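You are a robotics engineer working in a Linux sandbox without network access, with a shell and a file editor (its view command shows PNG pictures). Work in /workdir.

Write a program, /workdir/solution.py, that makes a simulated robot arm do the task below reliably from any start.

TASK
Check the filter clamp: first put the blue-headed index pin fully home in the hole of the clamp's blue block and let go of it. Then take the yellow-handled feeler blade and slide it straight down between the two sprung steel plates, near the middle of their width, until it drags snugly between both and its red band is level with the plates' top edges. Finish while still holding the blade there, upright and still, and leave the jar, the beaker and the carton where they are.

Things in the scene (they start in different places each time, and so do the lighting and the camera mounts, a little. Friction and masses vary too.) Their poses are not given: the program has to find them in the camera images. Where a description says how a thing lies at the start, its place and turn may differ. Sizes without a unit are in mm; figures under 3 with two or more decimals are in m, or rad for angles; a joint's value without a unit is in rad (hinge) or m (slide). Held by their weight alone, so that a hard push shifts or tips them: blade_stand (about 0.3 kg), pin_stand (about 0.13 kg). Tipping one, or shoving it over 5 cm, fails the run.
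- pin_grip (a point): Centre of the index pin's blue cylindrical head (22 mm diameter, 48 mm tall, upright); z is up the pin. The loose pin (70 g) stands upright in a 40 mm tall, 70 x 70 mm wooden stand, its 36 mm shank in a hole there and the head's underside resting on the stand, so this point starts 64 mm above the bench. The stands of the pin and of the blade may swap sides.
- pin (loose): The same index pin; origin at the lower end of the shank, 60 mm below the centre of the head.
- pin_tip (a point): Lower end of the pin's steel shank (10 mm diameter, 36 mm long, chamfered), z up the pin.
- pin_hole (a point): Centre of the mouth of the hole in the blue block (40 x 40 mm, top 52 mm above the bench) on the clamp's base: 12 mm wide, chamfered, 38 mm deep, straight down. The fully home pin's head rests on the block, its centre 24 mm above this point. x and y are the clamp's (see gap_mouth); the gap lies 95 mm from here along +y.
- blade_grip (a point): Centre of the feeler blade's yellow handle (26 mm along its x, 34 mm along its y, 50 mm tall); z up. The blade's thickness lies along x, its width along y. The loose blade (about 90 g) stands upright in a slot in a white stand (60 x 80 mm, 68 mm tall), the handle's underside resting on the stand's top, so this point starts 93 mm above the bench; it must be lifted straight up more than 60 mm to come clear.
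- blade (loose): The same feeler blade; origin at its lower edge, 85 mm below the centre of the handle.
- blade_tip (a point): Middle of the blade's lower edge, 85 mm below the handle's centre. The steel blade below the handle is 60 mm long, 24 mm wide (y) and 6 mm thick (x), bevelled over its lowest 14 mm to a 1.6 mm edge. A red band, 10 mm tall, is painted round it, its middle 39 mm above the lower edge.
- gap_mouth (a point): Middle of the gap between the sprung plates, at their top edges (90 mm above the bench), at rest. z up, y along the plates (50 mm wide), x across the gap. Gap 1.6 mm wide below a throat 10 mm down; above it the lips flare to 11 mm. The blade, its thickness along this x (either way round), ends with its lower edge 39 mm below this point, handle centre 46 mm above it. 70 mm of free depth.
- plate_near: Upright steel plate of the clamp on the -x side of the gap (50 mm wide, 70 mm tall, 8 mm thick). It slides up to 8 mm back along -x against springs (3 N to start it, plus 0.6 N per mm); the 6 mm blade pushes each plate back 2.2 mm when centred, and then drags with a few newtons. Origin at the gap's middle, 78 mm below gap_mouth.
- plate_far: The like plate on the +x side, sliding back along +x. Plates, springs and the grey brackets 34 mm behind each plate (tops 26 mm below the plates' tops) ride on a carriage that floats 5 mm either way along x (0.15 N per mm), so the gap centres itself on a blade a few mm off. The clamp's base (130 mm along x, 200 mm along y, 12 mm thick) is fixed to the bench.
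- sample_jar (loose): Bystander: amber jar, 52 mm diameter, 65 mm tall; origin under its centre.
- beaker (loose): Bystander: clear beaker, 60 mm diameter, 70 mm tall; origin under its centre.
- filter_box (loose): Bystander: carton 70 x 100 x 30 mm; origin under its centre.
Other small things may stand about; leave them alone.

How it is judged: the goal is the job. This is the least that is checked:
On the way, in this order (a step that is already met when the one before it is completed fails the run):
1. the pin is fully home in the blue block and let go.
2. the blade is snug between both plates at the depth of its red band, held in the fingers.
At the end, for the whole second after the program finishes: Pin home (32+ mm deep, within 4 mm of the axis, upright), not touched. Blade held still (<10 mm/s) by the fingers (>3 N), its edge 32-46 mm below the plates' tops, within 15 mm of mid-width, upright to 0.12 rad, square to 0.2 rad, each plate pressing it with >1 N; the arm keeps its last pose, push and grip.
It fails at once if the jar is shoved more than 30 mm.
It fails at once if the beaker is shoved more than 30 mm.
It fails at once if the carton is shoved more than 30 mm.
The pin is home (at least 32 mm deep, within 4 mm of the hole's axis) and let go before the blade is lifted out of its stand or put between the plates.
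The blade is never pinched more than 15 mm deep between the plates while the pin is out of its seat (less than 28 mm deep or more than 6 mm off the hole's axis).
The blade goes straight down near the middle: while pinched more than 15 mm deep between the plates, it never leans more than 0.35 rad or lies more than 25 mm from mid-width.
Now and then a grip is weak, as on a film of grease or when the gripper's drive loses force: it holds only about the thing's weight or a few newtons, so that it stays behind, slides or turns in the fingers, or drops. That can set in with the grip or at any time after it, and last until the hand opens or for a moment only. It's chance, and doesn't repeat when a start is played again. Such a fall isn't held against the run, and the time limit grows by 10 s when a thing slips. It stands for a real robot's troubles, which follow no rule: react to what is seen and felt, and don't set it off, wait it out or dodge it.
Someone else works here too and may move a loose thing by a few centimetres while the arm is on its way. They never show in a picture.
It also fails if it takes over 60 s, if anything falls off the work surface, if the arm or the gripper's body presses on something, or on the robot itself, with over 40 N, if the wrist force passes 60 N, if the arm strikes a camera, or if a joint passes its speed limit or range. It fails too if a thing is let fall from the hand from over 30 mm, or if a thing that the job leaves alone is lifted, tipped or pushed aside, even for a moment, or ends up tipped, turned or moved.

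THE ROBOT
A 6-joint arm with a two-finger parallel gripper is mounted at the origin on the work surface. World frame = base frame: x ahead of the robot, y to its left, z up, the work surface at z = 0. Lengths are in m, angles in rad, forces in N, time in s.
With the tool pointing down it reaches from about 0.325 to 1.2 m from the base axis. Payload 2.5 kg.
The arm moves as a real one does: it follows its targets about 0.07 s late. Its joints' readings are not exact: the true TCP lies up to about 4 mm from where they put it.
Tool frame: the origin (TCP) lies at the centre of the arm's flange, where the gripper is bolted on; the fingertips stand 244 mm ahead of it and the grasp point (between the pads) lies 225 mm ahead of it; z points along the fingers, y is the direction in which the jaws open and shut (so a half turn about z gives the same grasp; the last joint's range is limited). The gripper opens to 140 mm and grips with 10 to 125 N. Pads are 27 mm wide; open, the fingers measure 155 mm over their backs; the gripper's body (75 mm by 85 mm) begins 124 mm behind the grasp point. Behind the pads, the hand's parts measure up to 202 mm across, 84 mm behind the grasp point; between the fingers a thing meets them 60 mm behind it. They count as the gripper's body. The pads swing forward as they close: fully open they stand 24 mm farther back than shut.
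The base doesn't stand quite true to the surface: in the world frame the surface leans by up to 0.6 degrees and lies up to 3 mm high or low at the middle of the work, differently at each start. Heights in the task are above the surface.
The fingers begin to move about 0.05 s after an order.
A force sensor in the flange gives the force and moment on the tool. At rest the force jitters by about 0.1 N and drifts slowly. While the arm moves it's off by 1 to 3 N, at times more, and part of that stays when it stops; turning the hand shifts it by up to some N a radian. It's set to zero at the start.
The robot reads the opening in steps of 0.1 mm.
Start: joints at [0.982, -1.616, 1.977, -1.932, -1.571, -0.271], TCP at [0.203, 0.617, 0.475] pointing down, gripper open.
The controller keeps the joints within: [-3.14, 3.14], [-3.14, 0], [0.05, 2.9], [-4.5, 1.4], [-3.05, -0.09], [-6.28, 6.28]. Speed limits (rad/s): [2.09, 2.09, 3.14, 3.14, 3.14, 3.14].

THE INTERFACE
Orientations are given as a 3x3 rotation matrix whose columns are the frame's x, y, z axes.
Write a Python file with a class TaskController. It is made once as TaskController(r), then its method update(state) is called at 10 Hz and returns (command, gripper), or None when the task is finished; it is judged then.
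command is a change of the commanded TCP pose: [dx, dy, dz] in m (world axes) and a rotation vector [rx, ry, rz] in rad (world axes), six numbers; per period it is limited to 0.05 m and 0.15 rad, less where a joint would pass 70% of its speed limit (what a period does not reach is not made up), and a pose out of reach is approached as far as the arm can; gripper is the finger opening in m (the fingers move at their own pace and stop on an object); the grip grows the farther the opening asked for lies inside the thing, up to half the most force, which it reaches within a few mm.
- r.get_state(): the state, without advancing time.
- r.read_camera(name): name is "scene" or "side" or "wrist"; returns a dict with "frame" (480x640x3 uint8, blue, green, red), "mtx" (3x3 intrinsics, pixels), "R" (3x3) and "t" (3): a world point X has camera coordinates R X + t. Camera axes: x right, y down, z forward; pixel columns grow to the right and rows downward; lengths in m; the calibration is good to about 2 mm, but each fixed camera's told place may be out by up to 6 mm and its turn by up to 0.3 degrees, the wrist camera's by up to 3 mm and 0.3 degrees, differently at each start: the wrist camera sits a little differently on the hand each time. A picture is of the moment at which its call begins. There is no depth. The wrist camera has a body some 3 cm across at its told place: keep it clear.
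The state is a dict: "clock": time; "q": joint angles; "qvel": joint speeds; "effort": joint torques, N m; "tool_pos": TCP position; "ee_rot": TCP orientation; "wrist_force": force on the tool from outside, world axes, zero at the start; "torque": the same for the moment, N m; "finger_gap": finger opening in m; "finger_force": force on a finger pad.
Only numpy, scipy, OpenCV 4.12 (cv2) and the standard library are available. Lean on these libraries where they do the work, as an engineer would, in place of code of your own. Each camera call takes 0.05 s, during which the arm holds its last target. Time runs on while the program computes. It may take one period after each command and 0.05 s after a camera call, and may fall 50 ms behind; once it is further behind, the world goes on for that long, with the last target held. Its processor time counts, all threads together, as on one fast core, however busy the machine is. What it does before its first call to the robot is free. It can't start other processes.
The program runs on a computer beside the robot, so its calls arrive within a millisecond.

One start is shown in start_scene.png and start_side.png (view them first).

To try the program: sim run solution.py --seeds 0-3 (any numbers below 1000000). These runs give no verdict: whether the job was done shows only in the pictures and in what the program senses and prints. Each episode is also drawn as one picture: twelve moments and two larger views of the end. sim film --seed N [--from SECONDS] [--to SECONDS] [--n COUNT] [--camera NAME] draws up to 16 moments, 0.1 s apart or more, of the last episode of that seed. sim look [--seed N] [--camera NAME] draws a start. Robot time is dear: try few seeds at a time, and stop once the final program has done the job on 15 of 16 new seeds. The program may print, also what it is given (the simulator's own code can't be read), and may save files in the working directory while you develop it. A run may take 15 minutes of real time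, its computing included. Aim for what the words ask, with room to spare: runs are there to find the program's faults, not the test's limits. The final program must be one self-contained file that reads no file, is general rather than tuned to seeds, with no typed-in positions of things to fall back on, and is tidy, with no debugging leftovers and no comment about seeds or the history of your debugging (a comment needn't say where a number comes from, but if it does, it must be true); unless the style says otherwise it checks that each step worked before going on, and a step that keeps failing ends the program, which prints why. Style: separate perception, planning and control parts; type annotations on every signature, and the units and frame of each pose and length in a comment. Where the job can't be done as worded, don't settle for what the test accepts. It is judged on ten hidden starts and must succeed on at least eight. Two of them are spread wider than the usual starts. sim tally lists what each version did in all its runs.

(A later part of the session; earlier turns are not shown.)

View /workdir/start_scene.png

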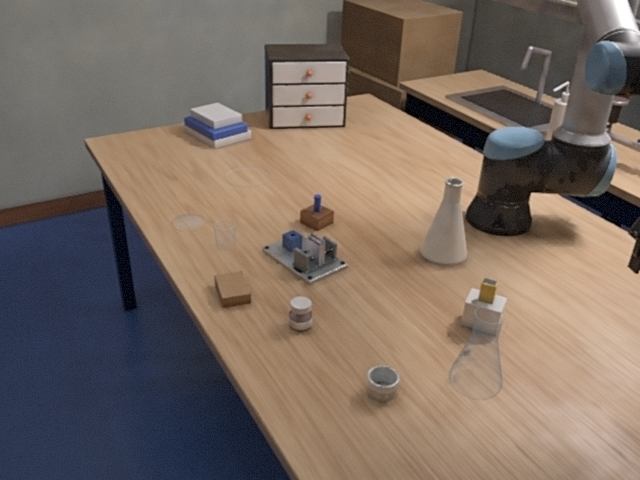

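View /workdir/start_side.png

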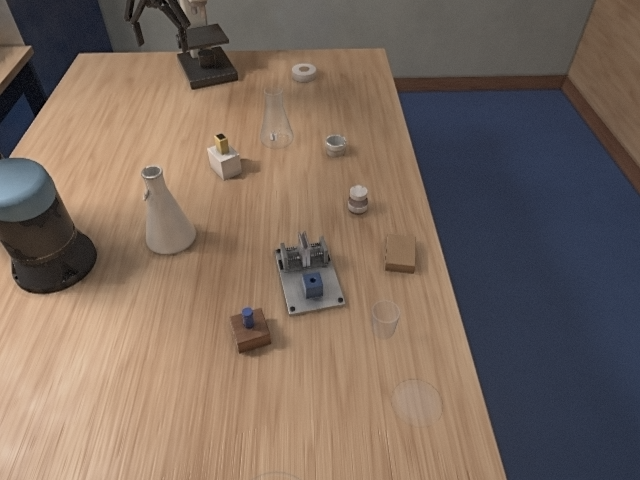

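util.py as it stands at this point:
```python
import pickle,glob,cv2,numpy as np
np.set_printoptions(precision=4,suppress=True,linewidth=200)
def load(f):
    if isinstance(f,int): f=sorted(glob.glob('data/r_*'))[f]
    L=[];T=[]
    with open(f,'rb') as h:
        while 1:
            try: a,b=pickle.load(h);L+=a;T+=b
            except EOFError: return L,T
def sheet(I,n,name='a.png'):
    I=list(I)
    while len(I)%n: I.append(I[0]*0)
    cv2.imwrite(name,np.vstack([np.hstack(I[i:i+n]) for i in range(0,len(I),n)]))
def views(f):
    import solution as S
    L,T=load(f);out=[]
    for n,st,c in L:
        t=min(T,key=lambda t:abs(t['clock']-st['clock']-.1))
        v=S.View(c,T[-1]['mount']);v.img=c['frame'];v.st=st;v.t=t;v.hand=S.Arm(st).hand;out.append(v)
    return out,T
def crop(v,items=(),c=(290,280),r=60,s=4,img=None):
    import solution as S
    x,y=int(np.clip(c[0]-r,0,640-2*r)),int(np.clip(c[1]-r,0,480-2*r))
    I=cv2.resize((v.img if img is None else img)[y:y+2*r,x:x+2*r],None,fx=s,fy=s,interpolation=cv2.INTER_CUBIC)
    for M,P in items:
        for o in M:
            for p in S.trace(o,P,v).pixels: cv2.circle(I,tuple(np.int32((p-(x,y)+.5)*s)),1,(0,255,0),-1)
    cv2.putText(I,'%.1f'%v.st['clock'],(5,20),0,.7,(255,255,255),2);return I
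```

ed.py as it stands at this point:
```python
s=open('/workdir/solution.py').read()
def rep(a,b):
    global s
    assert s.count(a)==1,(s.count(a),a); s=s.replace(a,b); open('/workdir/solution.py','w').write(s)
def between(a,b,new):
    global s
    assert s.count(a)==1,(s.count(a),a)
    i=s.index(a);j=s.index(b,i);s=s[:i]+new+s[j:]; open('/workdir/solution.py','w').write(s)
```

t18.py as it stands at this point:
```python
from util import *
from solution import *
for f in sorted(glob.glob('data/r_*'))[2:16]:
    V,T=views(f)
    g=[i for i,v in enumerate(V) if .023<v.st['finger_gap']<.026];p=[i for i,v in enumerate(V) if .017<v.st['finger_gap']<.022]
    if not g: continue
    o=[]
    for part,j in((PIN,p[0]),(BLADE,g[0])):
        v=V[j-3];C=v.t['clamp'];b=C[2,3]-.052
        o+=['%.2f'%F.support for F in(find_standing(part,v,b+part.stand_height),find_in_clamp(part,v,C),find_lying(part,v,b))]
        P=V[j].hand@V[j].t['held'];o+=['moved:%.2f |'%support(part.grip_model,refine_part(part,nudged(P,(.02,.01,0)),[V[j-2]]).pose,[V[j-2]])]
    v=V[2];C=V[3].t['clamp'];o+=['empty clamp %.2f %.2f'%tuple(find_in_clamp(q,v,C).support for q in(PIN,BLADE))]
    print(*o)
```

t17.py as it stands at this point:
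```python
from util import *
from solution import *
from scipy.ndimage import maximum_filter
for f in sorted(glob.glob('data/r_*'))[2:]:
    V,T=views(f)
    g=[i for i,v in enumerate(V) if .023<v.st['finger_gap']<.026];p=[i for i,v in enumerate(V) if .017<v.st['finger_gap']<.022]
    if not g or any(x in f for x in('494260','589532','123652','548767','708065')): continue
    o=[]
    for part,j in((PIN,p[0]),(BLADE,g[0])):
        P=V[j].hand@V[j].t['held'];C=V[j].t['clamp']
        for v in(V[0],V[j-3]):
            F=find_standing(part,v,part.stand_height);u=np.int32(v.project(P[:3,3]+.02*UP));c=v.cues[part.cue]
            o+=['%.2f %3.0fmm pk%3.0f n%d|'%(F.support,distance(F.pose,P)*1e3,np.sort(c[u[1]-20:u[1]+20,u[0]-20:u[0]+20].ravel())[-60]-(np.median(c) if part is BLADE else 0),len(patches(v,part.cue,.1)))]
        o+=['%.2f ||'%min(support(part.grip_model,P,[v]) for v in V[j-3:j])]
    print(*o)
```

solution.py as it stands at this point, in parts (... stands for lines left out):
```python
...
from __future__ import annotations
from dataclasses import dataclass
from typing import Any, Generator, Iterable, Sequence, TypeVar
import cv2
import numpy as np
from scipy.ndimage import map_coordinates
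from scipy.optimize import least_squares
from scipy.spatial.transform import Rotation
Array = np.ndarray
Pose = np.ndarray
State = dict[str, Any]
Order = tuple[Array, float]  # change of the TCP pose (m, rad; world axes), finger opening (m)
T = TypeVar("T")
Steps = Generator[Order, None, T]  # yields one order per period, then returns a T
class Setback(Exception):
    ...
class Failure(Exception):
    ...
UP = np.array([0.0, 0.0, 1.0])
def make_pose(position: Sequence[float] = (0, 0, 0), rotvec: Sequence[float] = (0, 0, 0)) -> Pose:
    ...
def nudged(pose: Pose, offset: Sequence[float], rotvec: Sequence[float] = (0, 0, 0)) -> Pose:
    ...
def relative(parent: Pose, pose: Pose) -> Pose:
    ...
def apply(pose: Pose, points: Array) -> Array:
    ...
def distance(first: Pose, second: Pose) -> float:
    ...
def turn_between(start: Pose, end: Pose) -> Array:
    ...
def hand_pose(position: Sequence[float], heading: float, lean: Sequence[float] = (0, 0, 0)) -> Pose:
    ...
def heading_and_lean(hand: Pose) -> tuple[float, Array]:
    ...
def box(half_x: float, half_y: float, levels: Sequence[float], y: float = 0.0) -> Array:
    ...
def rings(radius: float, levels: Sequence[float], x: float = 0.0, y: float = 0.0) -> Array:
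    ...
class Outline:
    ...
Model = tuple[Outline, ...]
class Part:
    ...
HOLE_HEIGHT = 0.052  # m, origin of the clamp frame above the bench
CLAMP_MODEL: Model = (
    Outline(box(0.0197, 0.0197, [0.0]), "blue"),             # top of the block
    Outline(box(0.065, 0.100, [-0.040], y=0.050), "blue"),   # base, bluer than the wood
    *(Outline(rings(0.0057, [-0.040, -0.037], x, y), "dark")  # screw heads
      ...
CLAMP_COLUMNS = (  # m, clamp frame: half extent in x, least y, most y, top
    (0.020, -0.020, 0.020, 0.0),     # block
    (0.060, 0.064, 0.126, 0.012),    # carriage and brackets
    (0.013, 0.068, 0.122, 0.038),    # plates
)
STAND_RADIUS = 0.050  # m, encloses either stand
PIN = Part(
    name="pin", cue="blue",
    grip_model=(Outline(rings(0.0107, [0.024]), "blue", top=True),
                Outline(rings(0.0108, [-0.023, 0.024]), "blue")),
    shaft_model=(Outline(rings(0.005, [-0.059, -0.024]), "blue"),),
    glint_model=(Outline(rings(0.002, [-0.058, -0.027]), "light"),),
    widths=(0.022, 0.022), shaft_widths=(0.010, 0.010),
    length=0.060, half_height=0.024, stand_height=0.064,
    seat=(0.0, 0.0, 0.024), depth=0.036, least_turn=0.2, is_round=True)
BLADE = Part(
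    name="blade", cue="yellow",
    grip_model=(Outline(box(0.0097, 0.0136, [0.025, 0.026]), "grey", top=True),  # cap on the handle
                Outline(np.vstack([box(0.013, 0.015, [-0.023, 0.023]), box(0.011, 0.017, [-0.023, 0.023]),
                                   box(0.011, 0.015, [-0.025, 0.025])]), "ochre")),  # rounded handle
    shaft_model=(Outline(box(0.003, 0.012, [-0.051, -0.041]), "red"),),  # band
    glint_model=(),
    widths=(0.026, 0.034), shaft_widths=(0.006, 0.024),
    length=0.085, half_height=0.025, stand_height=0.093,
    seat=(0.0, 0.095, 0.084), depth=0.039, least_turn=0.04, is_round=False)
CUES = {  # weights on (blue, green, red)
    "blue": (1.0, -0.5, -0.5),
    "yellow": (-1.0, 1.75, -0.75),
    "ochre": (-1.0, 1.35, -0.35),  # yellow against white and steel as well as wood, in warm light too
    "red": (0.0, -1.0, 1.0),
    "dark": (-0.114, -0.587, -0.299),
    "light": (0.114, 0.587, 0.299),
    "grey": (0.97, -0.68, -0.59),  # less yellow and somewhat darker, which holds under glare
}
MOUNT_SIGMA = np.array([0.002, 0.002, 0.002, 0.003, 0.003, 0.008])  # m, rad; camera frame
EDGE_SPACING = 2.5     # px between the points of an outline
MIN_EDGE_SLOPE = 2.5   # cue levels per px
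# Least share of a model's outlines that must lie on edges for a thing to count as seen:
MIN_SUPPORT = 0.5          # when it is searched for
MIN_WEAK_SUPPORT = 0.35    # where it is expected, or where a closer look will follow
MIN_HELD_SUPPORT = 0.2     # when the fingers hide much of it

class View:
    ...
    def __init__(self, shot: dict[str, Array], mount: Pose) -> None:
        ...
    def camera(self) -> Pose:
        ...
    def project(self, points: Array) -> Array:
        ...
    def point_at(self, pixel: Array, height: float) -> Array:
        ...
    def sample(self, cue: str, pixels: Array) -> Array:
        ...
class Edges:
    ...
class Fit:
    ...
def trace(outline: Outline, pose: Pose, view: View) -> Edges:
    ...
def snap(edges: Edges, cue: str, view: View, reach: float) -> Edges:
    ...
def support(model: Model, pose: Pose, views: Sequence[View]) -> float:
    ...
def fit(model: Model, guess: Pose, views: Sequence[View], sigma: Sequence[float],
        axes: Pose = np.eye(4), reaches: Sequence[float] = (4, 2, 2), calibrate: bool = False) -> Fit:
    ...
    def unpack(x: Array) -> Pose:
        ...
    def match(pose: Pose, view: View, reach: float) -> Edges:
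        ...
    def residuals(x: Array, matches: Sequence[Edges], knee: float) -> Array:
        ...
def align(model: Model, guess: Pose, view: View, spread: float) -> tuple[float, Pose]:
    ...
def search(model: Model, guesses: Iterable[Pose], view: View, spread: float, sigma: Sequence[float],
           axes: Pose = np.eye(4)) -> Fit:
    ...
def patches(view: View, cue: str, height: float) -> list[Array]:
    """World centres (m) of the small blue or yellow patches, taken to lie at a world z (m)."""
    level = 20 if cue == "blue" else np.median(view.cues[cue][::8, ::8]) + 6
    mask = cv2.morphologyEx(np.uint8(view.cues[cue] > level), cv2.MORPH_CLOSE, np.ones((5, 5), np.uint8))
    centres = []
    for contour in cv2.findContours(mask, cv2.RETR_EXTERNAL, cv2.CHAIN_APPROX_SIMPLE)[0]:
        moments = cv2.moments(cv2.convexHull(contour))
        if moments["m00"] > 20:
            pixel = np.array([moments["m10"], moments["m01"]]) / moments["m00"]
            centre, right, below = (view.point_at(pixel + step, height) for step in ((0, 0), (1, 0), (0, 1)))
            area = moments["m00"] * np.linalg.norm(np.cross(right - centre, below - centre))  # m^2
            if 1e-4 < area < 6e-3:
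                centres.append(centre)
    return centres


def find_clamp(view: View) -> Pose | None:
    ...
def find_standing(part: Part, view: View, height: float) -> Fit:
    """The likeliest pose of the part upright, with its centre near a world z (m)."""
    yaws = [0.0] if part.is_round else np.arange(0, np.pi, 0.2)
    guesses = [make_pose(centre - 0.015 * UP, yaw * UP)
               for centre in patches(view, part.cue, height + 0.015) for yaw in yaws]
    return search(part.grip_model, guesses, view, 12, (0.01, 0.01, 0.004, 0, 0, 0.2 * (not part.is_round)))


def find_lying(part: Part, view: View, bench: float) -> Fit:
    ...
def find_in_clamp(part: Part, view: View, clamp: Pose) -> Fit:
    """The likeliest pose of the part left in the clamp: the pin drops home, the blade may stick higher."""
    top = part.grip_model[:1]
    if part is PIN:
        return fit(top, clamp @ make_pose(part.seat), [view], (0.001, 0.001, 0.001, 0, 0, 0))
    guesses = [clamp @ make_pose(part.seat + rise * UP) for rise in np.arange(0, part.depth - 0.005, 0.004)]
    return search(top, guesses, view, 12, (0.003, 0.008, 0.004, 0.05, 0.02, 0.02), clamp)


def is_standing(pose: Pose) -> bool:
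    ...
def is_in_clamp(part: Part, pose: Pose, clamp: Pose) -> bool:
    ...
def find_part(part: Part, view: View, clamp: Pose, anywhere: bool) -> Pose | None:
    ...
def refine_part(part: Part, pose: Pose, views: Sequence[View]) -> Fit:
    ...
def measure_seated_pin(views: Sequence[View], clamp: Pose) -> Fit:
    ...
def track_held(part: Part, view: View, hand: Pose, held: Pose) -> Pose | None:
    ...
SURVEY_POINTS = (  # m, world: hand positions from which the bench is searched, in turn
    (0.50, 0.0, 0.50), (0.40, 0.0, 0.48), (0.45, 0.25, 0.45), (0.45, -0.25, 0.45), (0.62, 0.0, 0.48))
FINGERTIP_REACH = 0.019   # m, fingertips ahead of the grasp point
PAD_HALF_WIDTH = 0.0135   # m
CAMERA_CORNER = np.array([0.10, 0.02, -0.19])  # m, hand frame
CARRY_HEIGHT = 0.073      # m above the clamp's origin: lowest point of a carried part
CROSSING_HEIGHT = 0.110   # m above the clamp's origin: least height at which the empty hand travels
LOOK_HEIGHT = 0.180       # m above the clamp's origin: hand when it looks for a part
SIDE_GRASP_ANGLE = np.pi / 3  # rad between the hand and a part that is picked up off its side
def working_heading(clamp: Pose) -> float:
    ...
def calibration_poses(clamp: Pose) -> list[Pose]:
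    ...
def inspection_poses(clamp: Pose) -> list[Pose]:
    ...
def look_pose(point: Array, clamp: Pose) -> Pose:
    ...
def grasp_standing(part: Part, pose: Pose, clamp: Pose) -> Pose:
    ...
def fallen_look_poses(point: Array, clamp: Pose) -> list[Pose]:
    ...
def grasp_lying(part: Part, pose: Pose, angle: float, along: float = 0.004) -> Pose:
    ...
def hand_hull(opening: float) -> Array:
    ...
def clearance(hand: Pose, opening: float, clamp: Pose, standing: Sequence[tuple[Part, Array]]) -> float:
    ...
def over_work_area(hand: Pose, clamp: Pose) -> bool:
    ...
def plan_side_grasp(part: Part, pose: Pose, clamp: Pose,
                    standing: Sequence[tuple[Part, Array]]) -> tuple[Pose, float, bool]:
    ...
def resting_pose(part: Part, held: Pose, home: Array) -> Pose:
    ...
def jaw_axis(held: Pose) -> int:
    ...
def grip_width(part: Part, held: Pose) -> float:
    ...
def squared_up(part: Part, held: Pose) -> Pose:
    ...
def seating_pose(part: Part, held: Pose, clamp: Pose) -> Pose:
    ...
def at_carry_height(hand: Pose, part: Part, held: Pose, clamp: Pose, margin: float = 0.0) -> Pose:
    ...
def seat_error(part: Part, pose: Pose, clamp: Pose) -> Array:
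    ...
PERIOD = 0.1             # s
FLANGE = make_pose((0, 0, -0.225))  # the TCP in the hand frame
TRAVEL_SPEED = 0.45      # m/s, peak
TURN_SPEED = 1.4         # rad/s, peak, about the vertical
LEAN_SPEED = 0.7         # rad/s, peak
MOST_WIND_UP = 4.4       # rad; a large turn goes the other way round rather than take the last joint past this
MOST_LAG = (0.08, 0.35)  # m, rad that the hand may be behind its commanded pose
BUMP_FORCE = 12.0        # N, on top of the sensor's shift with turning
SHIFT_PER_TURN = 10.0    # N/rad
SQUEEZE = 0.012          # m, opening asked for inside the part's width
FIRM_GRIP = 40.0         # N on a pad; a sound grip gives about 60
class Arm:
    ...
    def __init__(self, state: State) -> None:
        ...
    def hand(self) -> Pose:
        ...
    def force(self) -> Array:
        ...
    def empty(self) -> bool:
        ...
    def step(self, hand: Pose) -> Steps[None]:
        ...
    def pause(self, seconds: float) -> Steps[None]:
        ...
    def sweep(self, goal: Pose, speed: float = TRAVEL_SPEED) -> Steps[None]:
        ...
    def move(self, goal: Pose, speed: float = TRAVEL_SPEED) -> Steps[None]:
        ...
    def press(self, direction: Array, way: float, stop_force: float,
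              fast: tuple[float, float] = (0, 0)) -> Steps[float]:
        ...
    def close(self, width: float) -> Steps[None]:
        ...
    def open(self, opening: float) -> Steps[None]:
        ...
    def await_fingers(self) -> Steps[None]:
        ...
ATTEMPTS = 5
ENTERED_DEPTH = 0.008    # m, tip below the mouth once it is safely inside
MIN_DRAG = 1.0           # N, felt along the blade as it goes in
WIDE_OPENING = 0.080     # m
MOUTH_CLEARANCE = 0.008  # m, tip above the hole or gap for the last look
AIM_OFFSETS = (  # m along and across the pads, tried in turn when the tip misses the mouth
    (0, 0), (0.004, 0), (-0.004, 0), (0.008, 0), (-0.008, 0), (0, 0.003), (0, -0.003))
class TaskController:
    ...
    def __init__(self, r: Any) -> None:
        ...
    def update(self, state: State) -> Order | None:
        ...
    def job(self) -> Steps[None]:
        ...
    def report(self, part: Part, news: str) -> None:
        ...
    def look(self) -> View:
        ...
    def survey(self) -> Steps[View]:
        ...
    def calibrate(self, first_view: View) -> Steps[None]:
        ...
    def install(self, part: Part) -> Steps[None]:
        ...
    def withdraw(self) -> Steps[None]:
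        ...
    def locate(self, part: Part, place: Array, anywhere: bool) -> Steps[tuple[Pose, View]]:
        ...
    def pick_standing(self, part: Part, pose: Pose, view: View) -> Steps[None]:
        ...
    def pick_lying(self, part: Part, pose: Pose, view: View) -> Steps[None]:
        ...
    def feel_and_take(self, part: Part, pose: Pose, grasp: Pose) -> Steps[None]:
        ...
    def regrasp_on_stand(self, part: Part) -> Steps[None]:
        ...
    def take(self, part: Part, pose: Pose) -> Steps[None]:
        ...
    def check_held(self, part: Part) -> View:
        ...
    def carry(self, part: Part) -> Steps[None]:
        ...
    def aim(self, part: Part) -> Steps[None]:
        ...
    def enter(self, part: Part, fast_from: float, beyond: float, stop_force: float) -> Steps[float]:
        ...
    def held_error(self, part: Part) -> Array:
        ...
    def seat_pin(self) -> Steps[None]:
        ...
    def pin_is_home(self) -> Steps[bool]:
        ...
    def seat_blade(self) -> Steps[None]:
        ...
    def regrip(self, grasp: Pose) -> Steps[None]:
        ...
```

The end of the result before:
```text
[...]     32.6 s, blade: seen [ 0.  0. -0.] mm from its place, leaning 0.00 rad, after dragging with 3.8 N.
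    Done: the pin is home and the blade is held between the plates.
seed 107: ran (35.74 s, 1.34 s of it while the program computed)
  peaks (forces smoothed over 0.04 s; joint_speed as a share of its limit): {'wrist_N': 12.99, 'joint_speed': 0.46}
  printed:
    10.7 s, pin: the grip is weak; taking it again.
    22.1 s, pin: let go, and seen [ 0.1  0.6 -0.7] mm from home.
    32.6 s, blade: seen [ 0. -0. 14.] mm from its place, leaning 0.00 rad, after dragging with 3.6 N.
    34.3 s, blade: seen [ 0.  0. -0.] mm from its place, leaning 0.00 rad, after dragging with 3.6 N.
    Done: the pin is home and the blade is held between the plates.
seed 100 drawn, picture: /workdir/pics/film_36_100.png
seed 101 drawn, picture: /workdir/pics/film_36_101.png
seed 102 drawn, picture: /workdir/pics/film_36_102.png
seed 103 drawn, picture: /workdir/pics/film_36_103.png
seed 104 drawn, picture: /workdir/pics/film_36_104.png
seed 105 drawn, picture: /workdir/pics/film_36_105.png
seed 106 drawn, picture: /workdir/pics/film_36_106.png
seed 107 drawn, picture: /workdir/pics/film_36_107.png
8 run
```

```bash
cd /workdir; cat > t19.py <<'E'
from util import *
from solution import *
for f in sorted(glob.glob('data/r_*'))[2:16]:
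    V,T=views(f);p=[i for i,v in enumerate(V) if .017<v.st['finger_gap']<.022]
    v=V[p[0]-3];C=v.t['clamp'];F=find_lying(PIN,v,C[2,3]-.052)
    if F.support>.4: print(F.support,v.project(F.pose[:3,3]),relative(C,F.pose)[:3,3],[len(trace(o,F.pose,v).points) for o in PIN.grip_model+PIN.shaft_model+PIN.glint_model])
E
python3 t19.py
python3 - <<'E'
from ed import *
rep('''    top = part.grip_model[:1]
    if part is PIN:
        return fit(top, clamp''','''    if part is PIN:
        return fit(part.grip_model[:1], clamp''')
rep("return search(top, guesses,","return search(part.grip_model, guesses,")
rep('''"""World centres (m) of the small blue or yellow patches, taken to lie at a world z (m)."""''','''"""World centres (m) of the small blue or yellow patches wholly in view, taken to lie at a world z (m)."""''')
rep('''        if moments["m00"] > 20:''','''        if moments["m00"] > 20 and np.all((contour > BORDER) & (contour < view.size - BORDER)):''')
rep("EDGE_SPACING = 2.5 ","BORDER = 10            # px at the picture's sides in which a thing counts as cut off\nEDGE_SPACING = 2.5 ")
E
echo; python3 t19.py; python3 t18.py; python3 t17.py | cut -c1-130
```

View /workdir/pics/film_36_102.png

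```text
0.64 [ 88.0988 473.0676] [ 0.1982  0.7205 -0.0257] [0, 25, 0, 0]
0.8260869565217391 [  1.8429 373.625 ] [ 0.423   0.0808 -0.0283] [0, 23, 0, 0]
0.6666666666666666 [ 88.4108 473.5089] [ 0.198   0.7213 -0.0256] [0, 24, 0, 0]
0.46938775510204084 [47.493  24.2938] [ 0.0113 -0.0099 -0.0309] [0, 49, 0, 0]

0.84 0.00 0.17 moved:0.15 | 0.96 0.17 0.42 moved:0.18 | empty clamp 0.00 0.24
0.90 0.00 0.32 moved:0.00 | 1.00 0.00 0.51 moved:0.13 | empty clamp 0.11 0.11
0.89 0.00 0.13 moved:0.15 | 1.00 0.18 0.51 moved:0.09 | empty clamp 0.00 0.23
0.86 0.00 0.18 moved:0.00 | 0.88 0.00 0.52 moved:0.15 | empty clamp 0.00 0.25
0.89 0.00 0.18 moved:0.00 | 0.98 0.00 0.51 moved:0.15 | empty clamp 0.20 0.25
0.89 0.00 0.20 moved:0.01 | 0.99 0.00 0.49 moved:0.17 | empty clamp 0.00 0.26
0.88 0.00 0.18 moved:0.00 | 0.94 0.00 0.53 moved:0.13 | empty clamp 0.05 0.08
0.88 0.00 0.17 moved:0.16 | 0.98 0.00 0.53 moved:0.16 | empty clamp 0.26 0.27
0.87 0.08 0.20 moved:0.16 | 0.99 0.00 0.50 moved:0.12 | empty clamp 0.00 0.20
0.91 0.00 0.19 moved:0.17 | 0.99 0.00 0.53 moved:0.16 | empty clamp 0.07 0.22
0.86 0.00 0.16 moved:0.01 | 0.99 0.00 0.53 moved:0.10 | empty clamp 0.00 0.25
0.95   2mm pk 52 n3| 0.85   3mm pk 76 n1| 0.86 || 0.83   4mm pk 23 n1| 0.96   1mm pk 24 n1| 0.58 ||
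0.98   7mm pk 58 n3| 0.89   6mm pk 75 n2| 0.82 || 0.67   3mm pk 13 n1| 0.99   2mm pk 17 n1| 0.74 ||
0.96   3mm pk 54 n3| 0.86   1mm pk 74 n1| 0.70 || 0.71   2mm pk 24 n1| 0.88   3mm pk 24 n1| 0.69 ||
1.00   1mm pk 40 n3| 0.86   2mm pk 62 n2| 0.75 || 0.86   3mm pk 43 n1| 0.98   2mm pk 40 n1| 0.69 ||
1.00   4mm pk 53 n2| 0.87   1mm pk 72 n2| 0.77 || 0.77   8mm pk 32 n1| 1.00   5mm pk 33 n1| 0.74 ||
0.81   3mm pk 36 n3| 0.86   0mm pk 54 n1| 0.87 || 0.64   2mm pk 11 n1| 0.91   3mm pk 19 n1| 0.43 ||
0.96   1mm pk 45 n3| 0.86   2mm pk 78 n2| 0.82 || 0.82   2mm pk 47 n1| 0.97   1mm pk 45 n1| 0.79 ||
0.86   7mm pk 59 n2| 0.86   6mm pk 81 n2| 0.70 || 0.79   8mm pk 45 n1| 0.98   1mm pk 46 n1| 0.85 ||
0.98   1mm pk 63 n3| 0.91   3mm pk 83 n1| 0.76 || 0.75   4mm pk 32 n1| 1.00   3mm pk 41 n1| 0.70 ||
1.00   3mm pk 50 n3| 0.86   1mm pk 70 n1| 0.80 || 0.88   1mm pk 27 n1| 0.99   2mm pk 23 n1| 0.69 ||
1.00   4mm pk 53 n2| 0.87   1mm pk 72 n2| 0.77 || 0.77   8mm pk 32 n1| 0.98   4mm pk 33 n1| 0.76 ||
0.86   7mm pk 59 n2| 0.88   6mm pk 81 n2| 0.73 || 0.79   8mm pk 45 n1| 0.97   1mm pk 46 n1| 0.86 ||
1.00   1mm pk 40 n3| 0.89   2mm pk 62 n2| 0.75 || 0.86   3mm pk 43 n1| 0.97   1mm pk 40 n1| 0.62 ||
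```

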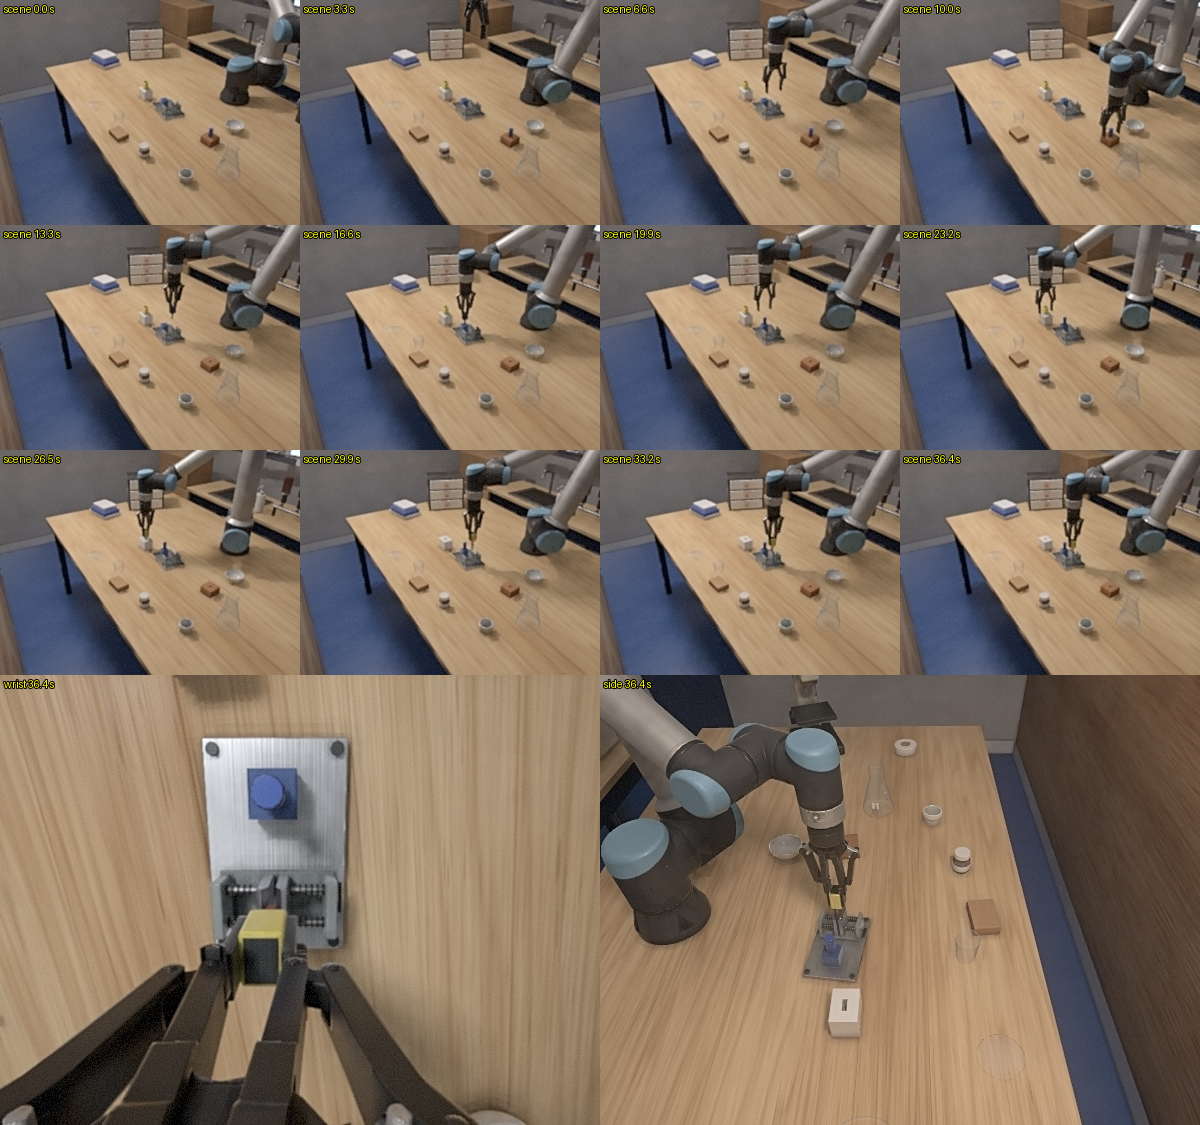

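```bash
cd /workdir; sim run solution.py --seeds 200-207 | grep -v "drawn\|printed:"
```

```text
seed 200: ran (34.53 s, 1.28 s of it while the program computed)
  peaks (forces smoothed over 0.04 s; joint_speed as a share of its limit): {'wrist_N': 24.89, 'joint_speed': 0.47}
    20.5 s, pin: let go, and seen [ 0.4  0.8 -1.4] mm from home.
    31.3 s, blade: seen [ 0.1 -0.  14. ] mm from its place, leaning 0.00 rad, after dragging with 3.0 N.
    33.1 s, blade: seen [0.1 0.  0.1] mm from its place, leaning 0.00 rad, after dragging with 3.0 N.
    Done: the pin is home and the blade is held between the plates.
seed 201: ran (33.58 s, 1.23 s of it while the program computed)
  peaks (forces smoothed over 0.04 s; joint_speed as a share of its limit): {'wrist_N': 10.0, 'joint_speed': 0.47}
    20.0 s, pin: let go, and seen [ 0.9  0.6 -1.5] mm from home.
    30.4 s, blade: seen [ 0.1  4.8 14.1] mm from its place, leaning 0.04 rad, after dragging with 3.0 N.
    32.2 s, blade: seen [ 0.1 -0.1  0.1] mm from its place, leaning 0.00 rad, after dragging with 3.0 N.
    Done: the pin is home and the blade is held between the plates.
seed 202: ran (34.43 s, 1.28 s of it while the program computed)
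  peaks (forces smoothed over 0.04 s; joint_speed as a share of its limit): {'wrist_N': 12.61, 'joint_speed': 0.48}
    20.1 s, pin: let go, and seen [ 0.7  0.7 -0.4] mm from home.
    31.2 s, blade: seen [ 0.1 -0.1 14.1] mm from its place, leaning 0.00 rad, after dragging with 3.1 N.
    33.0 s, blade: seen [ 0.  0. -0.] mm from its place, leaning 0.00 rad, after dragging with 3.1 N.
    Done: the pin is home and the blade is held between the plates.
seed 203: ran (34.11 s, 1.16 s of it while the program computed)
  peaks (forces smoothed over 0.04 s; joint_speed as a share of its limit): {'wrist_N': 26.94, 'joint_speed': 0.46}
    19.4 s, pin: let go, and seen [ 0.9  0.7 -0.8] mm from home.
    30.9 s, blade: seen [ 0.2 -0.  14.1] mm from its place, leaning 0.00 rad, after dragging with 2.1 N.
    32.7 s, blade: seen [0. 0. 0.] mm from its place, leaning 0.00 rad, after dragging with 2.1 N.
    Done: the pin is home and the blade is held between the plates.
seed 204: ran (32.89 s, 1.24 s of it while the program computed)
  peaks (forces smoothed over 0.04 s; joint_speed as a share of its limit): {'wrist_N': 23.66, 'joint_speed': 0.48}
    19.2 s, pin: let go, and seen [ 0.8  0.8 -1.5] mm from home.
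    29.7 s, blade: seen [ 0. -0. 14.] mm from its place, leaning 0.00 rad, after dragging with 2.2 N.
    31.5 s, blade: seen [ 0. -0.  0.] mm from its place, leaning 0.00 rad, after dragging with 2.2 N.
    Done: the pin is home and the blade is held between the plates.
seed 205: ran (36.21 s, 1.31 s of it while the program computed)
  peaks (forces smoothed over 0.04 s; joint_speed as a share of its limit): {'wrist_N': 9.05, 'joint_speed': 0.5}
    19.9 s, pin: let go, and seen [ 0.5  1.  -1.3] mm from home.
    24.2 s, blade: the grip is weak; taking it again.
    33.0 s, blade: seen [ 0.1 -0.  14. ] mm from its place, leaning 0.00 rad, after dragging with 3.7 N.
    34.8 s, blade: seen [0.1 0.  0.1] mm from its place, leaning 0.00 rad, after dragging with 3.7 N.
    Done: the pin is home and the blade is held between the plates.
seed 206: ran (29.22 s, 1.43 s of it while the program computed)
  peaks (forces smoothed over 0.04 s; joint_speed as a share of its limit): {'wrist_N': 13.59, 'joint_speed': 0.47}
    13.6 s, pin: it cannot be made out between the fingers.
    15.6 s, pin: it cannot be made out between the fingers.
    17.8 s, pin: it cannot be made out between the fingers.
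    19.1 s, pin: it cannot be made out between the fingers.
    27.9 s, pin: let go, and seen [-0.2 -0.6 -2.3] mm from home.
    27.9 s, pin: it is not home.
    Stopped: the pin was not in place after 5 attempts.
seed 207: ran (35.1 s, 1.25 s of it while the program computed)
  peaks (forces smoothed over 0.04 s; joint_speed as a share of its limit): {'wrist_N': 18.78, 'joint_speed': 0.46}
    20.4 s, pin: let go, and seen [ 0.8  0.4 -1.3] mm from home.
    31.9 s, blade: seen [ 0.1 -0.  14.1] mm from its place, leaning 0.00 rad, after dragging with 2.8 N.
    33.7 s, blade: seen [ 0.1 -0.   0.1] mm from its place, leaning 0.00 rad, after dragging with 2.8 N.
    Done: the pin is home and the blade is held between the plates.
8 run
```

```bash
cd /workdir; cat solution.py rec.py > dev.py; sim run dev.py --seeds 206 | grep -v drawn;  sim run dev.py --seeds 201 | grep -v drawn; python3 - <<'E'
from util import *
from solution import *
V,T=views(-2);I=[]
for v in V[4:]:
    g=v.st['finger_gap']<.03
    P=v.hand@v.t['held'] if g else v.t['clamp']@make_pose(PIN.seat)
    if v.st['clock']<10.2 and not g: P=V[6].hand@V[6].t['held']
    if g and v.st['finger_gap']>.023: break
    c=v.project(P[:3,3]);print(round(v.st['clock'],1),[round(support((o,),P,[v]),2) for o in PIN.grip_model])
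    I.append(np.vstack([crop(v,[(PIN.grip_model,P)],c=c,r=50,s=3),crop(v,c=c,r=50,s=3,img=cv2.cvtColor(np.uint8(np.clip(v.cues['blue']*3+100,0,255)),cv2.COLOR_GRAY2BGR))]))
sheet(I[:6]+I[-6:],6)
E
```

View /workdir/a.png

```text
seed 206: ran (34.47 s, 1.12 s of it while the program computed)
  peaks (forces smoothed over 0.04 s; joint_speed as a share of its limit): {'wrist_N': 11.76, 'joint_speed': 0.56}
  printed:
    data/r_1799219431675615174.pkl
      [held 10.8] [0.2 0.3 3.1] -> [0.2 0.3 3.1] pitch 0.0 sup 0.37 F 61
      [held 11.8] [0.2 0.3 3.1] -> [0.2 0.3 3.1] pitch 0.0 sup 0.38 F 61
      [held 13.6] [0.2 0.3 3.1] -> [0.2 0.3 3.1] pitch 0.0 sup 0.21 F 61
      [held 14.5] [0.2 0.3 3.1] -> [0.2 0.3 3.1] pitch 0.0 sup 0.22 F 61
      [held 18.7] [0.2 0.3 3.1] -> [0.2 0.3 3.1] pitch 0.0 sup 0.23 F 61
    20.5 s, pin: let go, and seen [ 0.2  0.3 -1.5] mm from home.
    31.3 s, blade: seen [-0.  0. 14.] mm from its place, leaning 0.00 rad, after dragging with 3.1 N.
    33.0 s, blade: seen [-0.  0. -0.] mm from its place, leaning 0.00 rad, after dragging with 3.1 N.
    Done: the pin is home and the blade is held between the plates.
1 run
seed 201: ran (33.72 s, 1.27 s of it while the program computed)
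  peaks (forces smoothed over 0.04 s; joint_speed as a share of its limit): {'wrist_N': 10.26, 'joint_speed': 0.47}
  printed:
    data/r_1799219461636488989.pkl
      [held 11.0] [0.3 0.6 2.7] -> [0.3 0.6 2.7] pitch -0.0 sup 0.41 F 61
      [held 11.9] [0.3 0.6 2.7] -> [0.3 0.6 2.7] pitch -0.0 sup 0.35 F 61
      [held 13.2] [0.3 0.6 2.7] -> [0.3 0.6 2.7] pitch -0.0 sup 0.36 F 61
      [held 14.2] [0.3 0.6 2.7] -> [0.3 0.6 2.7] pitch -0.0 sup 0.4 F 61
      [held 18.2] [0.3 0.6 2.7] -> [0.3 0.6 3.9] pitch -0.0 sup 0.48 F 61
    20.1 s, pin: let go, and seen [ 0.8  0.5 -1.4] mm from home.
    30.5 s, blade: seen [ 0.1 -0.  14.1] mm from its place, leaning 0.00 rad, after dragging with 2.7 N.
    32.3 s, blade: seen [ 0.1 -0.   0.1] mm from its place, leaning 0.00 rad, after dragging with 2.7 N.
    Done: the pin is home and the blade is held between the plates.
1 run
8.8 [1.0, 0.82]
9.8 [0.76, 0.76]
10.3 [0.45, 0.28]
10.8 [0.45, 0.3]
11.8 [0.47, 0.3]
13.6 [0.29, 0.14]
14.5 [0.31, 0.14]
18.7 [0.33, 0.14]
19.9 [0.97, 0.42]
20.5 [0.7, 0.61]
21.7 [0.88, 0.34]
22.7 [0.58, 0.22]
23.7 [0.0, 0.0]
```

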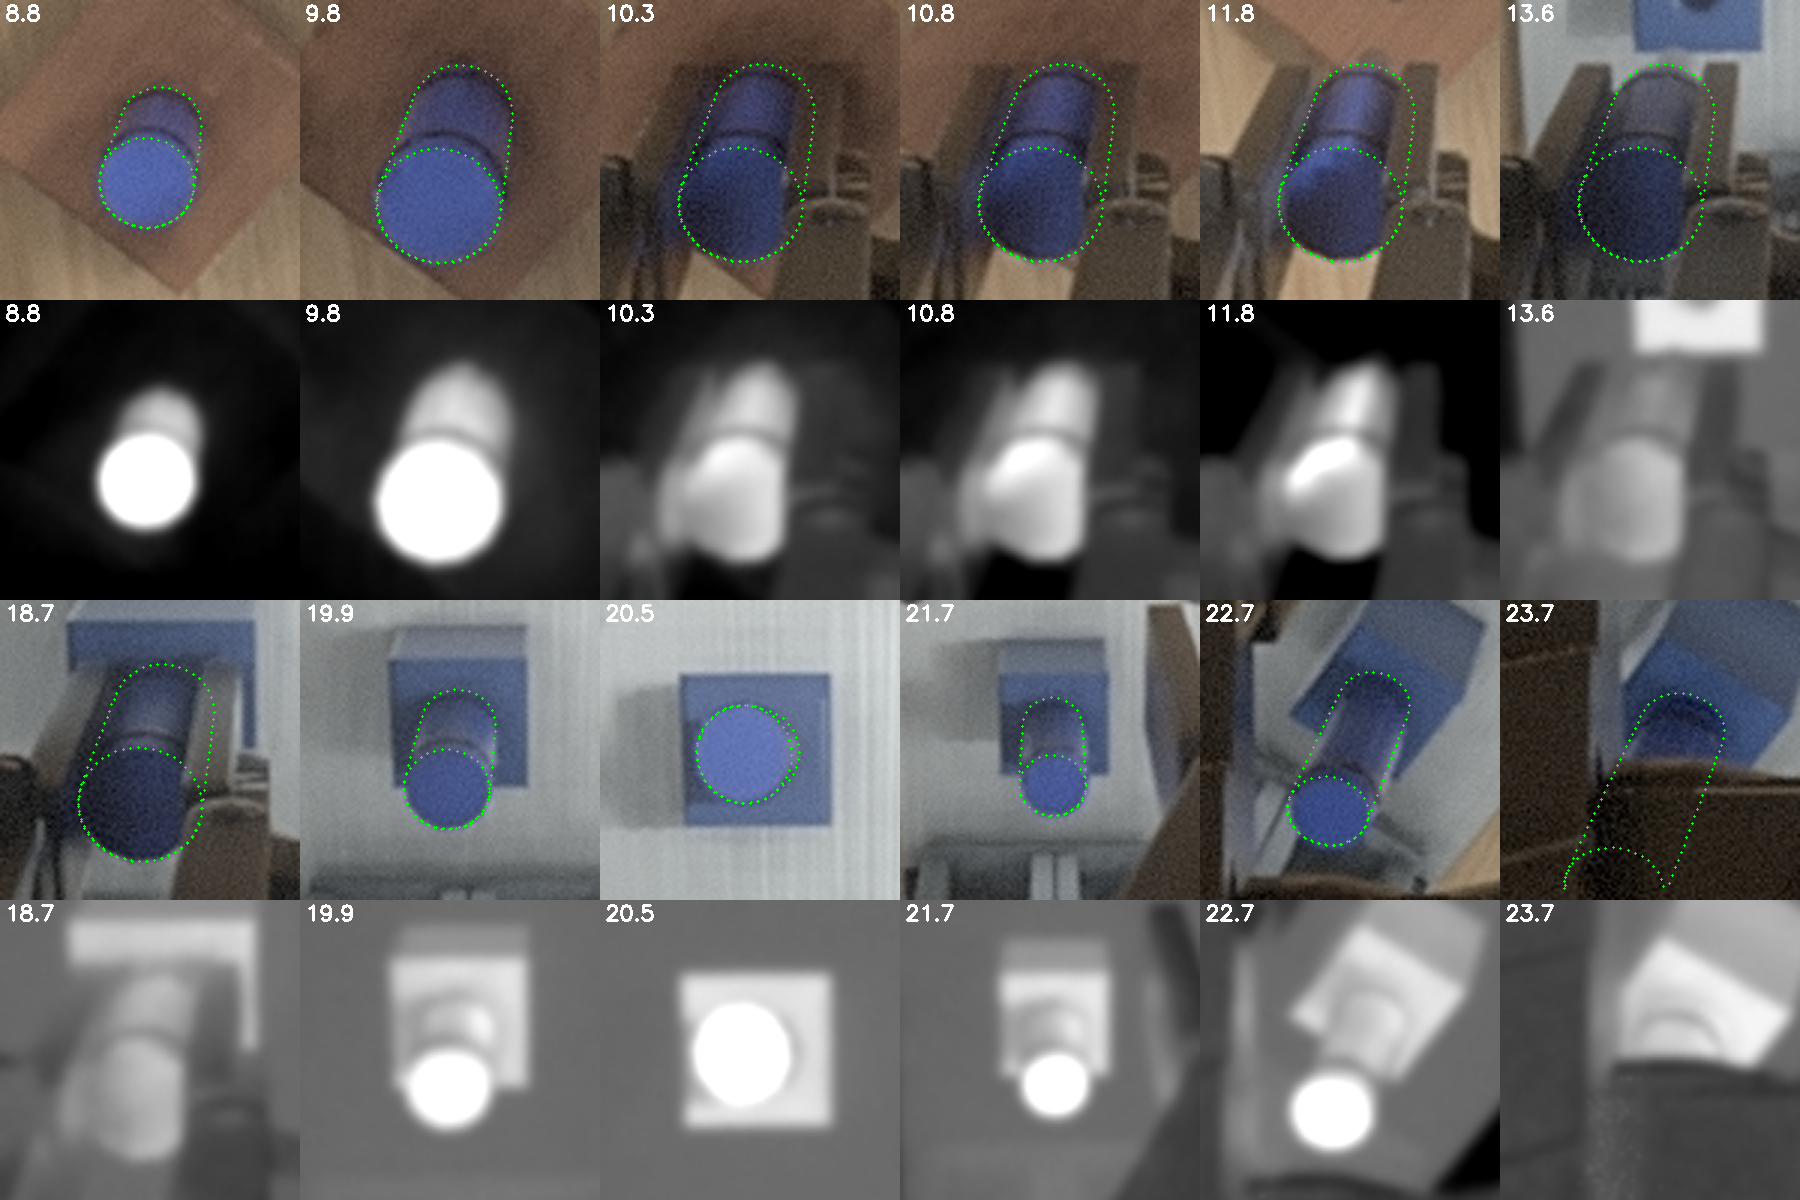

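```bash
cd /workdir; ls -t pics/*_206.png; cp $(ls -t pics/*_206.png | tail -1) a.png
```

View /workdir/a.png

```text
pics/film_45_206.png
pics/film_44_206.png
```

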